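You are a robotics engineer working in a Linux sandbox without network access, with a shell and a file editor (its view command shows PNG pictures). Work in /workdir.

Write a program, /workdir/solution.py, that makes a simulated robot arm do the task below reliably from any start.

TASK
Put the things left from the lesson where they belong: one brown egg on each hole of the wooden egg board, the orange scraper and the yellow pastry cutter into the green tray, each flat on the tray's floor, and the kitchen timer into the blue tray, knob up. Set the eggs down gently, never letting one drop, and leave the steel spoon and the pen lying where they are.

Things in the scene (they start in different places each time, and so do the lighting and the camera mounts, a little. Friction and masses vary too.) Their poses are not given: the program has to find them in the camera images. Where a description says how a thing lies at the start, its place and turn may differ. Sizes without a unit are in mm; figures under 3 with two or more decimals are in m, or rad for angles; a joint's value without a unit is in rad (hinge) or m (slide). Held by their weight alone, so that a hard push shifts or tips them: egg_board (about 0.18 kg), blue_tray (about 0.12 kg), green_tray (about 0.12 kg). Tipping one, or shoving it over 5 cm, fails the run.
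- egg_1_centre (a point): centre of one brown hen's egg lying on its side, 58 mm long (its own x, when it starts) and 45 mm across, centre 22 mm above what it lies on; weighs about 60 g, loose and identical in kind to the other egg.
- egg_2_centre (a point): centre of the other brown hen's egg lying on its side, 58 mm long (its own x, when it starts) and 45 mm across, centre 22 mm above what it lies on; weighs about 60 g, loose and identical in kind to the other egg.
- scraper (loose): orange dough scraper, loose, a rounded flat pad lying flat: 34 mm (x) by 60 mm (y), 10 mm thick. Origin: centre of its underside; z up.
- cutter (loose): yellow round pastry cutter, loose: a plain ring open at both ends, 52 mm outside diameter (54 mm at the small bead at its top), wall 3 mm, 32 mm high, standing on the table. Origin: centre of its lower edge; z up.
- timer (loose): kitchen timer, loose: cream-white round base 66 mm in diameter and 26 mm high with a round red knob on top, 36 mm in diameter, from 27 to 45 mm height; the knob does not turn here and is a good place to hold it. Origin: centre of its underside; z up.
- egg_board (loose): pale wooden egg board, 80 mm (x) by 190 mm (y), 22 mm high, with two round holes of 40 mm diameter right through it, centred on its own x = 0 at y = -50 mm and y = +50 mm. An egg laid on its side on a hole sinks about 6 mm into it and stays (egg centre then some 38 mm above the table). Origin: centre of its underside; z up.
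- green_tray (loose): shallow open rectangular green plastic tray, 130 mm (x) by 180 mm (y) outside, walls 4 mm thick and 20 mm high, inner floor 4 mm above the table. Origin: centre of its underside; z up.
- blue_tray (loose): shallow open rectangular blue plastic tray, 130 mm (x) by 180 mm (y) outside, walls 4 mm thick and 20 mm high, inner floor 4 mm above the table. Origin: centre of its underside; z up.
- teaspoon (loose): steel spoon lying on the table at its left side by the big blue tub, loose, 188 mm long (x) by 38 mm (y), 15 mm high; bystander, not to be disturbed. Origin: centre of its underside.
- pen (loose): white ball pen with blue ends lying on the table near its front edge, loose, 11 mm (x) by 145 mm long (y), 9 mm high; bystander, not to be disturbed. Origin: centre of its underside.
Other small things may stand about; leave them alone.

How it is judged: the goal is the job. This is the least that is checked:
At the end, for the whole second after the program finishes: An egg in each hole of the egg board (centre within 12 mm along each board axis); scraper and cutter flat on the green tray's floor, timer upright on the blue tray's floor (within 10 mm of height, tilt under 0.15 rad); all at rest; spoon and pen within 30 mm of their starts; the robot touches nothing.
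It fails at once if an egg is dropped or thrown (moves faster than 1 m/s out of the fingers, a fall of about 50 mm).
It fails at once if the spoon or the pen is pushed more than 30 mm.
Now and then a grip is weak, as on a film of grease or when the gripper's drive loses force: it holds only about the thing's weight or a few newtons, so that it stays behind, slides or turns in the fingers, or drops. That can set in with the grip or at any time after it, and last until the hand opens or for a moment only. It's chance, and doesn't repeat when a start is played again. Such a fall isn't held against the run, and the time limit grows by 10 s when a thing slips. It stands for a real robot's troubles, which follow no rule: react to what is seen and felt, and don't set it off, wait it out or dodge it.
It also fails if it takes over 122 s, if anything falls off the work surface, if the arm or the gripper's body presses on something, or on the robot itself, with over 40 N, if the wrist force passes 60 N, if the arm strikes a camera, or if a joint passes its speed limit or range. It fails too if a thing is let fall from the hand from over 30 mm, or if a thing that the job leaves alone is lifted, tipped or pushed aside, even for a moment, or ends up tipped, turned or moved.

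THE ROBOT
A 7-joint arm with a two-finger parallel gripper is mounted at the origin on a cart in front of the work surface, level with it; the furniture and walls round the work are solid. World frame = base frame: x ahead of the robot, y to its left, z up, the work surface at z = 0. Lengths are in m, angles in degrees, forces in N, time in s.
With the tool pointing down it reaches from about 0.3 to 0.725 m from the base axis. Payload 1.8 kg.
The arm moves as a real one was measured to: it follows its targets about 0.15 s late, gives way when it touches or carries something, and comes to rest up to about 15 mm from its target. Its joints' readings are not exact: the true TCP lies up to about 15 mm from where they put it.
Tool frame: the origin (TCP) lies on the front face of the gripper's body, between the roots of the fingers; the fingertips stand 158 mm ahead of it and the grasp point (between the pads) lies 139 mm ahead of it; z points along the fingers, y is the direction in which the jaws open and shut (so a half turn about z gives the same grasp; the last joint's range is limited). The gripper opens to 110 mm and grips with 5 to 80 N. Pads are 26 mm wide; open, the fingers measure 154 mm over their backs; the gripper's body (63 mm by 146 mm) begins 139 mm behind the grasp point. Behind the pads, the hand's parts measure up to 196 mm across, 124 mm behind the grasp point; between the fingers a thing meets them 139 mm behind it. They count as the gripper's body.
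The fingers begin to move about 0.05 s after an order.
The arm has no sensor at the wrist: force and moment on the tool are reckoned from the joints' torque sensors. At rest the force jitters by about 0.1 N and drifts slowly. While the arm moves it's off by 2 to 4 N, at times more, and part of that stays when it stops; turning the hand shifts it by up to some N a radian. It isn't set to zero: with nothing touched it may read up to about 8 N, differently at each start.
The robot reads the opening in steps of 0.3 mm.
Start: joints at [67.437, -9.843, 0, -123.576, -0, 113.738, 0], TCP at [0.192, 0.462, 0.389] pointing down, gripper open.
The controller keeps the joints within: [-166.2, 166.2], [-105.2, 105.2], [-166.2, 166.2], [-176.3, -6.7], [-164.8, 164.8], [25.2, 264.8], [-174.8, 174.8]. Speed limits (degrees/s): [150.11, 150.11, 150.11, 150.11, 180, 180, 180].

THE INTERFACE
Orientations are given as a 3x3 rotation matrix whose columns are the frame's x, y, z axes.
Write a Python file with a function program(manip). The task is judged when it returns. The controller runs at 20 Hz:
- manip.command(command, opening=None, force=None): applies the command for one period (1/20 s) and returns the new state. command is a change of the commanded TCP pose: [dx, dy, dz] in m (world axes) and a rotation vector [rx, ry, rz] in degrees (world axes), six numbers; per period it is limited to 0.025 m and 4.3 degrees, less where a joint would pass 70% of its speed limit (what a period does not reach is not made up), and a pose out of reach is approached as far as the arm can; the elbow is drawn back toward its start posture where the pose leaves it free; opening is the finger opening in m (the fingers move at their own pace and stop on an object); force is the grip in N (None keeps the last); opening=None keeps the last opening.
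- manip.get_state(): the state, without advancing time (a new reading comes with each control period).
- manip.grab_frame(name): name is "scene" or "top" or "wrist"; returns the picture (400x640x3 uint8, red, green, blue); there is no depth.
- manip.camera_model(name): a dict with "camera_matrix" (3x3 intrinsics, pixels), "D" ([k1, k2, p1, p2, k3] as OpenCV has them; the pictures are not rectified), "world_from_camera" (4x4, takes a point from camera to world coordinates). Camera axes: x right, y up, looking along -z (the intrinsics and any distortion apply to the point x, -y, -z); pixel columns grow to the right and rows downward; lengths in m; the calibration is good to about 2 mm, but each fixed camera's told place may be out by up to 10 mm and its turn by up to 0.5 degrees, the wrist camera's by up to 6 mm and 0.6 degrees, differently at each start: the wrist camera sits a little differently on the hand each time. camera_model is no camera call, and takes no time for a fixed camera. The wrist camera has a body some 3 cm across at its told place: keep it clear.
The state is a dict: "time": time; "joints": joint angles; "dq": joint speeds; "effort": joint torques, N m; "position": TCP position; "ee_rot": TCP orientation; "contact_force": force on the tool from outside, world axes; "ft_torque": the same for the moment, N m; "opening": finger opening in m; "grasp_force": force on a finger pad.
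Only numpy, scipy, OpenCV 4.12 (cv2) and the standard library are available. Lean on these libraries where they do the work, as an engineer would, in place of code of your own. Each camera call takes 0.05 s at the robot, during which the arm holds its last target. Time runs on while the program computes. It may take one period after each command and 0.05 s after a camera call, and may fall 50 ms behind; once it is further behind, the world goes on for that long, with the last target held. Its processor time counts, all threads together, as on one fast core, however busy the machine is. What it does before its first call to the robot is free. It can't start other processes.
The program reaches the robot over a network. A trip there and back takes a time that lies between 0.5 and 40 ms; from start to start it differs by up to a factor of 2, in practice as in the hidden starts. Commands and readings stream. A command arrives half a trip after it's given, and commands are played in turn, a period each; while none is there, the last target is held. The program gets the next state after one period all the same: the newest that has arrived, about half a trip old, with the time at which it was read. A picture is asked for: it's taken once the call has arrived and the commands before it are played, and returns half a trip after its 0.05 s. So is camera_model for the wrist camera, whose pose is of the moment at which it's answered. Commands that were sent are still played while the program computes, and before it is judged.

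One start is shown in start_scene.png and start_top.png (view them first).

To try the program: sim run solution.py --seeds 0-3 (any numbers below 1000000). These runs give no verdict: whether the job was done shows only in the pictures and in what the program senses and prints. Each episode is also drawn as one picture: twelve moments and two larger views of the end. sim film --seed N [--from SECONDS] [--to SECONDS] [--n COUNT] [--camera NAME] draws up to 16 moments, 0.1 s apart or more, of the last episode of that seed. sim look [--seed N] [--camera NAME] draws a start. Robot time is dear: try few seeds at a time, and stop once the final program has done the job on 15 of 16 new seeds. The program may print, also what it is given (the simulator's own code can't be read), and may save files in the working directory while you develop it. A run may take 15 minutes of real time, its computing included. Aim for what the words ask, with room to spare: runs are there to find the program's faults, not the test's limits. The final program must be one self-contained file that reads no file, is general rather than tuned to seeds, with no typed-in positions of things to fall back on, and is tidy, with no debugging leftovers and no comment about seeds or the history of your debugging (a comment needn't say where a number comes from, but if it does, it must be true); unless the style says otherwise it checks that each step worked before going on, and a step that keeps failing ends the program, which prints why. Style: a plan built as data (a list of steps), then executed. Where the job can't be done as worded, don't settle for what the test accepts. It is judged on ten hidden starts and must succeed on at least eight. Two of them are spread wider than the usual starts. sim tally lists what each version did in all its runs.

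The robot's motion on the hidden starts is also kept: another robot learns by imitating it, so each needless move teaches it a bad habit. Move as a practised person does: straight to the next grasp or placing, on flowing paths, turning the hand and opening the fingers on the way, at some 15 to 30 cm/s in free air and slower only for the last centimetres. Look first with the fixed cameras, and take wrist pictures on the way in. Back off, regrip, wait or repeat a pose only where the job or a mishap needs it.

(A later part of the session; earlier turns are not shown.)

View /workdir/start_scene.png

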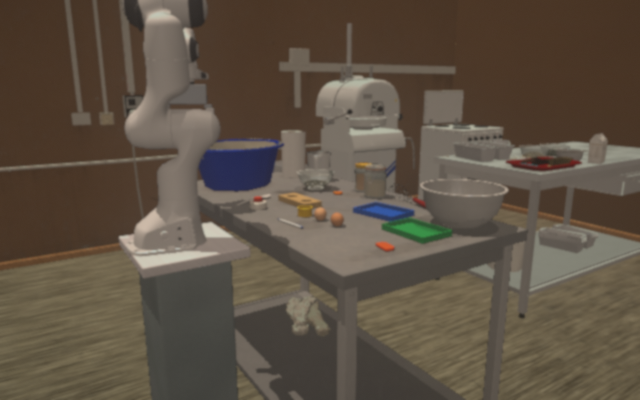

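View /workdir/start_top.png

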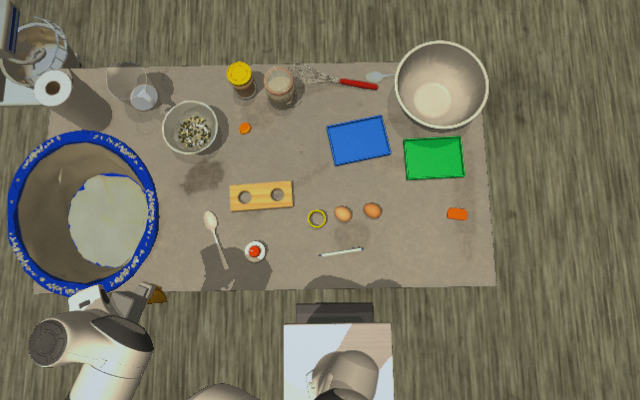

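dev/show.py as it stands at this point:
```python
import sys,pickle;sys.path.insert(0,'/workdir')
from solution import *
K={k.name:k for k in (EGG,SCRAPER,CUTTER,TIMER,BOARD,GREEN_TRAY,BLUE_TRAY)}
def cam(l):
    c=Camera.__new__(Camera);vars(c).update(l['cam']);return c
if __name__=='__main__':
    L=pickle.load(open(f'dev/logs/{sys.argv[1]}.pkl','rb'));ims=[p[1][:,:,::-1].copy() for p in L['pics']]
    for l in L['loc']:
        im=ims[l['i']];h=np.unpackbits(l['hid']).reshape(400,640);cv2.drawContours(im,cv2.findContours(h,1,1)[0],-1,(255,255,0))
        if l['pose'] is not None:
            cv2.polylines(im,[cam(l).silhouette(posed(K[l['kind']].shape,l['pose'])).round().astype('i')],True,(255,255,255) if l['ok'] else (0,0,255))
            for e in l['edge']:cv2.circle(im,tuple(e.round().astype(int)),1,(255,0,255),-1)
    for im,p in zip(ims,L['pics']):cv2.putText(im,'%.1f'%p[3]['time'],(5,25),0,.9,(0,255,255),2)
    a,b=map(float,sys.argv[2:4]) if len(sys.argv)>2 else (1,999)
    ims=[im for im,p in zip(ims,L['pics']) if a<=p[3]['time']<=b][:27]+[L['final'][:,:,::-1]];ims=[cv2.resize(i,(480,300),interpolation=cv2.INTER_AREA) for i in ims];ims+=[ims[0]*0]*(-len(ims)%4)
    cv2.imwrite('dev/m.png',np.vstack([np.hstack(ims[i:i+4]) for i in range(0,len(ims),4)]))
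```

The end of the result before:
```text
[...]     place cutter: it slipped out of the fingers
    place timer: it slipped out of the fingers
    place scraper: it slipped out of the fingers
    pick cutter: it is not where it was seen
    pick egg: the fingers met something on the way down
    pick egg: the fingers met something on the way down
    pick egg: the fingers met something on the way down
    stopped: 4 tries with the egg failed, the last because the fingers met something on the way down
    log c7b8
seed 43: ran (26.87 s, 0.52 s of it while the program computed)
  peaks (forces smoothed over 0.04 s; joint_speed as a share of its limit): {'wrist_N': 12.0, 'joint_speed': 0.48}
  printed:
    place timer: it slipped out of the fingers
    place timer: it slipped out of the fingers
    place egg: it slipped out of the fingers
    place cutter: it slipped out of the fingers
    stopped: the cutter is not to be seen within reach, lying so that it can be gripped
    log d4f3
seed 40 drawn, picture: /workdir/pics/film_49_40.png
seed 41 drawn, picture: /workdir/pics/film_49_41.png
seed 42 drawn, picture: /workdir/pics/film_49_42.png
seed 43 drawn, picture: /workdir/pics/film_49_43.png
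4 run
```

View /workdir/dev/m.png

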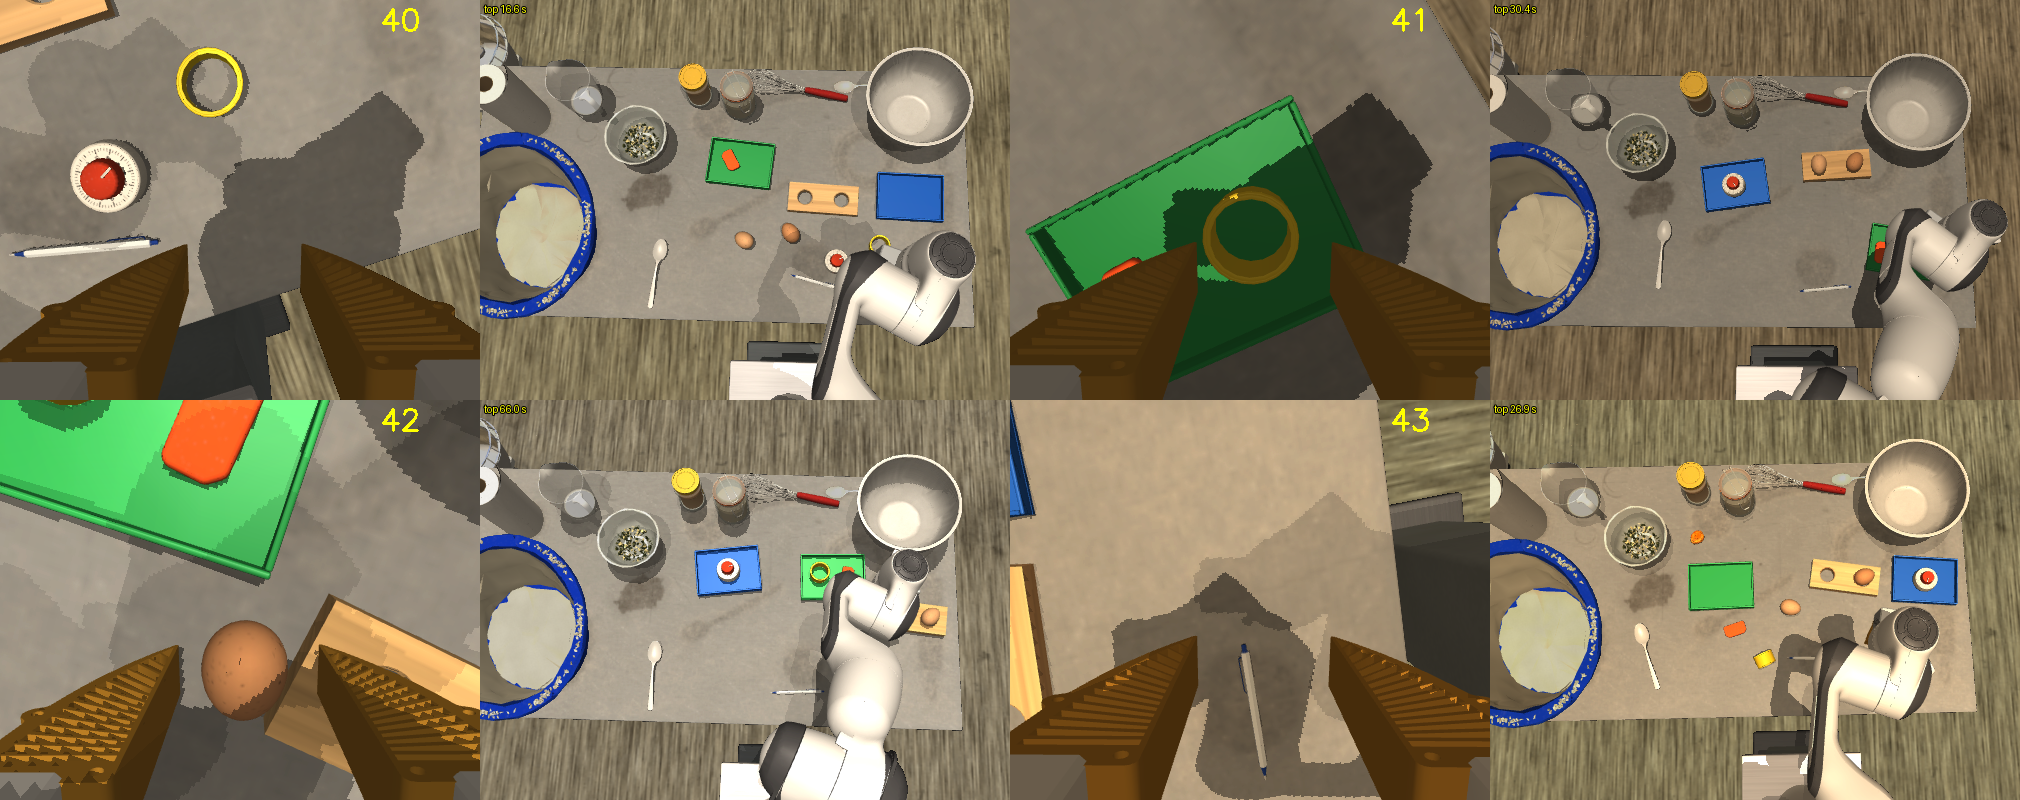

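```bash
cd /workdir; cat dev/logs/a124.txt; echo; grep -vE "loc (.*tray|egg board)" dev/logs/c7b8.txt; echo; grep -vE "loc (.*tray|egg board)" dev/logs/d4f3.txt; python3 dev/show.py d4f3 1 99; cp dev/m.png dev/z.png; python3 dev/show.py a124 1 99
```

View /workdir/dev/m.png

View /workdir/dev/z.png

```text
0.46 pick scraper 59 0.06
2.08    loc scraper [537.9 281.4   6.2 -14.2] [ 11.8   8.6   6.2 -73.4] 0.13 0.39 REJECT
2.53    loc scraper [557.  272.9  30.1 -31.4] [ 31.    0.1  30.1 -90.5] 0.39 0.39 REJECT
3.50    search scraper wrist [(array([548. , 281.8,   1.3,  58.3]), np.float64(0.75))]
3.71    search scraper wrist [(array([548.2, 281.9,   1.4,  58.3]), np.float64(0.75))]
3.78 pick scraper 58 0.06
4.10    loc scraper [549.2 282.4   1.6  58.2] [ 1.1  0.5  0.2 -0.1] 0.79 1.00 
4.21    loc scraper [548.  282.    1.5  58.3] [-1.2 -0.4  0.   0. ] 0.76 1.00 
5.41   gripped [546.  281.9   5.5  58.5] inhand [ 1.1 -0.  -4. ] w 30.9 f 20.0
5.41 place scraper 30 0.048
6.22    loc scraper [620.7 225.   51.7  47. ] [ 1.7 -2.   0.   5.2] 0.79 0.50 
6.22    loc green tray [695.3 143.7   2.4  -7.2] [22.6  1.6  3.  -1.2] 1.00 0.72 
6.63    loc scraper [699.2 187.1  36.9  29.4] [ 6.8  0.4 -0.2 -0.5] 0.52 0.61 REJECT
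6.63    loc green tray [693.  147.8   3.9  -6.7] [-2.5  5.3  4.  -0.7] 1.00 0.56 
8.00    search scraper wrist [(array([701.5, 176.4,   6.9,  26.9]), np.float64(0.58))]
8.21    search scraper wrist [(array([701.6, 176.4,   6.9,  26.9]), np.float64(0.59))]
8.21 pick egg -6 0.071
9.28    loc egg [473.8 103.2  -7.3  -8.3] [ 5.6  3.1 -8.5 -2. ] 1.00 1.00 
9.68    loc egg [479.4 105.2  -2.9  -6. ] [ 2.3  1.4 -3.7  0.3] 1.00 1.00 
10.63   gripped [482.2 105.5  13.8  -6.3] inhand [ -2.   -0.  -13.6] w 39.6 f 14.0
10.63 place egg 23 0.059
12.05    search egg wrist []
12.11    search egg top []
13.22    search egg wrist []
13.28    search egg top []
15.20    search egg wrist []
15.26    search egg top []
15.26 end

0.51 pick egg 87 0.071
2.12    loc egg [516.6 236.3  -5.6  89.6] [ 6.5 -1.8 -5.5  2.3] 1.00 0.67 
2.54    loc egg [514.5 238.3  -1.   91.4] [-1.2  0.3 -0.5  4. ] 1.00 1.00 
3.69   gripped [514.9 238.9  12.1  91.4] inhand [ -0.5   0.  -12.9] w 39.6 f 14.0
3.69 place egg 23 0.059
5.51    search egg wrist [(array([416.5,  54.5,  -3.2, -45.7]), np.float64(1.0))]
5.72    search egg wrist [(array([415.9,  54.8,  -3.4, -46.8]), np.float64(1.0))]
5.81 pick egg 18 0.071
6.38    loc egg [551.  120.5   0.6 201.3] [  3.4  -0.1   1.3 183.5] 1.00 1.00 
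6.89    loc egg [552.3 121.9   3.3  22.7] [1.4 1.4 3.9 4.8] 0.54 0.83 REJECT
7.89   gripped [551.9 121.1  12.8  20.9] inhand [ -1.1  -0.  -13.4] w 40.5 f 14.0
7.89 place egg -8 0.059
9.70    loc egg [ 563.4 -228.2   63.    -1.5] [ 2.9  0.2 -0.   3.2] 0.13 0.06 REJECT
10.82    search egg wrist []
10.88    search egg top []
11.99    search egg wrist [(array([ 559.2, -236.8,   -0.1,   34.8]), np.float64(0.5))]
12.21    search egg wrist [(array([ 559.4, -236.6,   -0.1,   33.8]), np.float64(0.44))]
12.28 pick cutter -8 0.079
13.10    loc cutter [ 482.3 -170.8    1.7   55.6] [ 1.7 -4.9  1.8 -1.6] 0.95 0.83 
13.52    loc cutter [ 481.9 -168.3    2.9   60.4] [0.  2.3 2.5 3.3] 0.99 1.00 
14.37   gripped [ 483.  -169.2   14.2   -6.9] inhand [ -1.5   0.  -12.2] w 49.8 f 15.0
14.37 place cutter -8 0.067
15.38    loc cutter [ 613.7 -173.4   71.7   -7.4] [ 0.4 -0.2 -0.  -0.2] 0.56 0.11 REJECT
16.10    search cutter wrist []
16.16    search cutter top [(array([ 538.3, -418.5,   -0. ,   56.9]), np.float64(0.45))]
16.38    search cutter wrist []
16.43    search cutter top []
17.60    search cutter wrist []
17.67    search cutter top []
19.93    search cutter wrist []
19.99    search cutter top [(array([ 579.8, -172. ,    0. ,   84.5]), np.float64(1.0))]
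20.21    search cutter wrist []
20.27    search cutter top [(array([ 579.8, -172. ,    0. ,   84.1]), np.float64(1.0))]
20.33 pick egg -47 0.071
21.25    loc egg [415.8  54.2  -6.  -46.6] [-1.1 -0.2 -4.8  0.3] 1.00 1.00 
21.82    loc egg [415.4  56.5  -3.2 -47.3] [-1.2  2.  -1.6 -0.5] 1.00 1.00 
22.82   gripped [417.   57.4  10.7 -47. ] inhand [ -0.   -0.  -12.6] w 42.3 f 14.0
22.82 place egg -45 0.059
24.88    loc egg [ 534.5 -337.6   72.3  -49.1] [-0.2  1.6  0.  -3.6] 1.00 0.33 
25.25    loc egg [ 549.8 -395.2   48.3  -49. ] [ 0.7  0.8  0.  -3.8] 0.94 0.22 
25.80   ease [ 549.7 -402.3   32.4  -45.2] ref [ 550.7 -403.5   29.1  -45. ] [0.4 0.7 0.6 0.5 0.5 3.4]
26.17 pick timer -45 0.062
27.38    loc timer [ 323.1 -369.     2.3   82.1] [0.  0.6 0.4 2.2] 1.00 0.56 
27.80    loc timer [ 322.3 -368.8    2.7   81.9] [-0.6  0.1  0.8  1.9] 1.00 1.00 
28.60   gripped [ 323.5 -370.1   32.3  -45.1] inhand [ -1.9   0.  -30.1] w 31.2 f 24.6
28.60 place timer -23 0.049999999999999996
31.61    search timer wrist []
31.68    search timer top []
32.84    search timer wrist [(array([595.3,  49.4,   1.2, -42.8]), np.float64(0.67))]
33.05    search timer wrist [(array([595.3,  49.5,   1.2, -45.7]), np.float64(0.67))]
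33.05 pick timer -23 0.062
33.62    loc timer [594.8  50.9   0.9 -42.2] [-0.6  1.4 -0.4  3.5] 0.95 1.00 
34.03    loc timer [594.1  52.2   2.  -44.5] [-0.8  1.3  0.7  1.2] 1.00 1.00 
34.88   gripped [594.7  52.1  33.5 -22.8] inhand [ -0.7  -0.  -32. ] w 30.9 f 24.7
34.88 place timer -23 0.049999999999999996
35.65    loc timer [637.  109.5  54.6 -20.9] [-0.8  0.4  0.   1.2] 1.00 0.56 
36.02    loc timer [679.1 153.8  36.2 -22.1] [-0.  -0.1  0.2  0.2] 1.00 0.56 
36.72   ease [681.7 159.2  38.  -22.2] ref [683.6 158.4  32.7 -22.5] [0.7 0.9 0.3 0.7 2.3 4.6]
37.08    loc timer [680.7 159.9   6.3 -22.8] [-1.4  0.8  0.7 -0.3] 1.00 1.00 
37.08 pick scraper -19 0.06
38.45    loc scraper [457.7 -31.7  -2.6 -20.2] [-1.  -0.3 -4.5 -0.9] 1.00 0.67 
38.87    loc scraper [457.8 -31.2  -0.2 -19.8] [-1.7  0.2 -2.1 -0.4] 1.00 1.00 
39.72   gripped [460.  -32.    4.1 -20. ] inhand [-1.9  0.  -2.5] w 30.9 f 20.0
39.72 place scraper -8 0.048
41.08    search scraper wrist []
41.14    search scraper top []
42.36    search scraper wrist [(array([493.3, -59. ,   0.8, -16.9]), np.float64(0.67))]
42.57    search scraper wrist [(array([493.4, -59. ,   0.8, -16.9]), np.float64(0.67))]
42.57 pick scraper -17 0.06
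43.28    loc scraper [491.5 -56.7  -2.1 -16.5] [-2.8  0.9 -2.8  0.4] 1.00 1.00 
43.70    loc scraper [491.4 -54.9   0.4 -16.6] [-0.8  2.1  0.   0.3] 1.00 1.00 
44.55   gripped [491.9 -54.7   4.  -16.4] inhand [-0.4 -0.  -3.7] w 30.9 f 20.0
44.55 place scraper -8 0.048
45.61    loc scraper [ 614.  -139.4   59.5  -10.2] [-0.5  0.1 -0.3  0.2] 1.00 0.50 
45.98    loc scraper [ 662.7 -174.9   38.2   -7.3] [ 0.1 -0.1  0.1  0.4] 1.00 0.50 
46.58   ease [ 668.3 -178.9    9.5   -7.7] ref [ 669.  -178.4    6.7   -7.5] [0.7 0.7 1.3 0.9 0.5 8.6]
46.94    loc scraper [ 668.3 -179.     6.4   -7.5] [ 0.1 -0.7  1.1 -0. ] 1.00 1.00 
46.94 pick cutter 15 0.067
47.56    loc cutter [ 579.3 -172.1    1.8   73.6] [ -1.8   0.3   0.2 -10.5] 0.58 0.89 REJECT
47.98    loc cutter [ 585.3 -171.4   17.9   85.4] [ 4.2  1.  16.3  1.3] 0.53 0.67 REJECT
48.94    search cutter wrist []
49.00    search cutter top []
50.17    search cutter wrist []
50.23    search cutter top [(array([ 579. , -172.3,   -0. ,  -41.1]), np.float64(0.78))]
50.45    search cutter wrist []
50.52    search cutter top [(array([ 579. , -172.2,   -0. ,  -11.3]), np.float64(0.8))]
50.52 pick cutter 15 0.073
51.08    loc cutter [ 586.3 -172.4   29.2  -16.8] [ 5.9  0.2 27.6 -5.5] 0.76 0.83 
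51.49    loc cutter [ 585.2 -171.2   18.4   -7.5] [ 4.2  3.2 15.9  3.8] 0.58 0.72 REJECT
52.34   gripped [ 581.5 -174.4   15.1   14.7] inhand [ -0.6   0.  -12.6] w 51.0 f 15.0
52.34 place cutter 30 0.067
53.11    loc cutter [ 620.6 -131.4   74.8   22.1] [-1.1  1.9  0.4 -0.9] 0.53 0.33 REJECT
53.52    loc cutter [ 663.2 -104.6   37.    30.3] [-1.2  1.7  0.4  0.6] 0.50 0.33 REJECT
54.12   ease [666.6 -97.4  18.3  30.3] ref [667.3 -99.3  16.   30. ] [0.6 0.9 0.7 0.1 0.7 4.5]
54.48    loc cutter [676.8 -99.1   7.6  30.4] [10.1  0.5  1.   0.4] 0.98 0.83 
54.48 pick egg 34 0.071
55.45    loc egg [ 552.3 -237.9  -17.3   10.8] [-10.3   2.8 -20.1 -22.9] 0.82 0.67 
55.87    loc egg [ 554.9 -235.5  -10.4   17.3] [ -4.5  -3.4 -13.2 -16.5] 0.71 0.61 
56.32   ease [ 558.5 -235.4   25.    16.3] ref [ 558.2 -233.5   20.1   17.3] [ 2.   2.4  1.9  1.4  0.8 22.7]
57.63    search egg wrist []
57.70    search egg top []
58.82    search egg wrist [(array([ 557.8, -237.8,    2.2,   27.5]), np.float64(0.41))]
59.03    search egg wrist [(array([ 557.9, -237.7,    2.2,   26.8]), np.float64(0.45))]
59.03 pick egg 27 0.071
59.54    loc egg [ 554.7 -236.8  -10.4   19.7] [ -3.2   0.8 -12.7  -7.1] 0.77 0.61 
59.96    loc egg [ 555.6 -234.7   -8.4   18.2] [ -1.7   1.7 -10.5  -8.5] 0.69 0.67 
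60.41   ease [ 556.9 -234.2   25.5   18.5] ref [ 558.1 -233.8   21.    18.3] [ 1.5  1.6  0.4  1.   0.9 18.1]
61.73    search egg wrist []
61.78    search egg top []
62.90    search egg wrist [(array([ 557.8, -237.7,    2. ,   26.9]), np.float64(0.45))]
63.12    search egg wrist [(array([ 557.8, -237.7,    2. ,   26.4]), np.float64(0.41))]
63.12 pick egg 26 0.071
63.62    loc egg [ 555.1 -236.7   -8.9   19.6] [ -2.7   0.1 -10.9  -6.8] 0.76 0.61 
64.04    loc egg [ 554.9 -234.9  -10.5   18.6] [ -2.6   1.5 -12.4  -7.8] 0.70 0.67 
64.49   ease [ 556.6 -234.2   25.4   18.7] ref [ 557.8 -233.8   20.8   18.7] [ 2.5  2.3  2.3  2.5  1.4 20.4]
64.54 end

0.48 pick timer 30 0.062
1.75    loc timer [419.8 251.8  -8.4  -2.3] [ 12.7 -11.4  -8.3  17.4] 1.00 1.00 
2.17    loc timer [418.2 256.3  -0.2 -18.9] [-1.5  2.7  2.2  0.8] 1.00 1.00 
3.12   gripped [418.7 256.4  30.5  29.7] inhand [ -0.8   0.  -31.8] w 31.2 f 25.0
3.12 place timer -45 0.049999999999999996
4.68    search timer wrist [(array([437.3, 115. ,  -0.6, -80.8]), np.float64(0.78))]
4.89    search timer wrist [(array([437.3, 115.1,  -0.7, -81.4]), np.float64(0.72))]
4.97 pick timer 8 0.062
5.29    loc timer [435.9 115.3  -3.  -79.3] [-1.4  0.2 -2.3  2.1] 1.00 0.89 
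5.56    loc timer [437.2 115.7   1.  -82.2] [ 0.7  0.4  2.1 -0.8] 1.00 1.00 
6.36   gripped [439.  115.9  30.2   7.2] inhand [ -2.2   0.  -30.4] w 31.2 f 25.0
6.36 place timer -45 0.049999999999999996
7.57    search timer wrist [(array([438.1, 115.1,   0.4, -86.5]), np.float64(1.0))]
7.78    search timer wrist [(array([438.1, 115.1,   0.4, -87.2]), np.float64(1.0))]
7.87 pick timer 8 0.062
8.18    loc timer [438.  115.5   0.5 -86.4] [-0.1  0.5  0.1  0.8] 1.00 1.00 
8.29    loc timer [437.6 115.8   2.2 -86. ] [-0.5  0.5  1.7  1.2] 1.00 1.00 
9.24   gripped [437.9 115.9  31.1   7.3] inhand [ -0.8  -0.  -30.3] w 29.1 f 24.8
9.24 place timer -45 0.049999999999999996
11.46    loc timer [ 608.5 -306.7   71.   -41.1] [-0.   0.2  0.1 -0.3] 1.00 0.56 
11.88    loc timer [ 617.2 -366.4   30.9  -45.7] [ 0.1  0.   0.1 -0.4] 1.00 0.56 
12.38   ease [ 618.5 -365.    36.9  -44.7] ref [ 618.9 -368.4   34.6  -45. ] [-2.6 -2.3 -1.8 -2.  -2.2 10.2]
12.79    loc timer [ 618.4 -365.5    6.   -45.7] [ 0.   2.2  1.1 -0.7] 1.00 1.00 
12.79 pick egg -73 0.071
13.66    loc egg [ 506.6 -239.6   -4.9  -77.7] [ 0.1  2.  -5.8 -5. ] 1.00 1.00 
14.07    loc egg [ 509.2 -242.5    2.6  -75.3] [ 1.  -0.8  1.8 -2.7] 1.00 1.00 
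15.12   gripped [ 511.4 -242.7   14.2  -75.5] inhand [ -1.1  -0.  -13. ] w 39.3 f 14.0
15.12 place egg -68 0.059
15.84    loc egg [ 555.6 -213.1   67.1  -71.3] [-0.6  1.7  0.2 -0.3] 1.00 0.56 
16.26    loc egg [ 624.7 -189.2   47.6  -71.1] [ 3.3  2.6  0.1 -3.8] 0.36 0.11 REJECT
17.62    search egg wrist []
17.83    search egg wrist []
17.83 pick cutter -68 0.079
18.80    loc cutter [ 396.1 -188.9    1.     2.8] [-0.7  1.4 -0.4  0.5] 1.00 0.72 
19.21    loc cutter [ 397.4 -189.2    3.7    1. ] [ 1.2 -0.1  2.3 -1.4] 1.00 1.00 
20.06   gripped [ 398.5 -190.3   11.8  -68. ] inhand [-1.9 -0.  -9.6] w 48.9 f 15.0
20.06 place cutter -68 0.067
22.27    search cutter wrist []
22.34    search cutter top []
23.46    search cutter wrist []
23.52    search cutter top []
25.44    search cutter wrist []
25.50    search cutter top []
25.50 end
```

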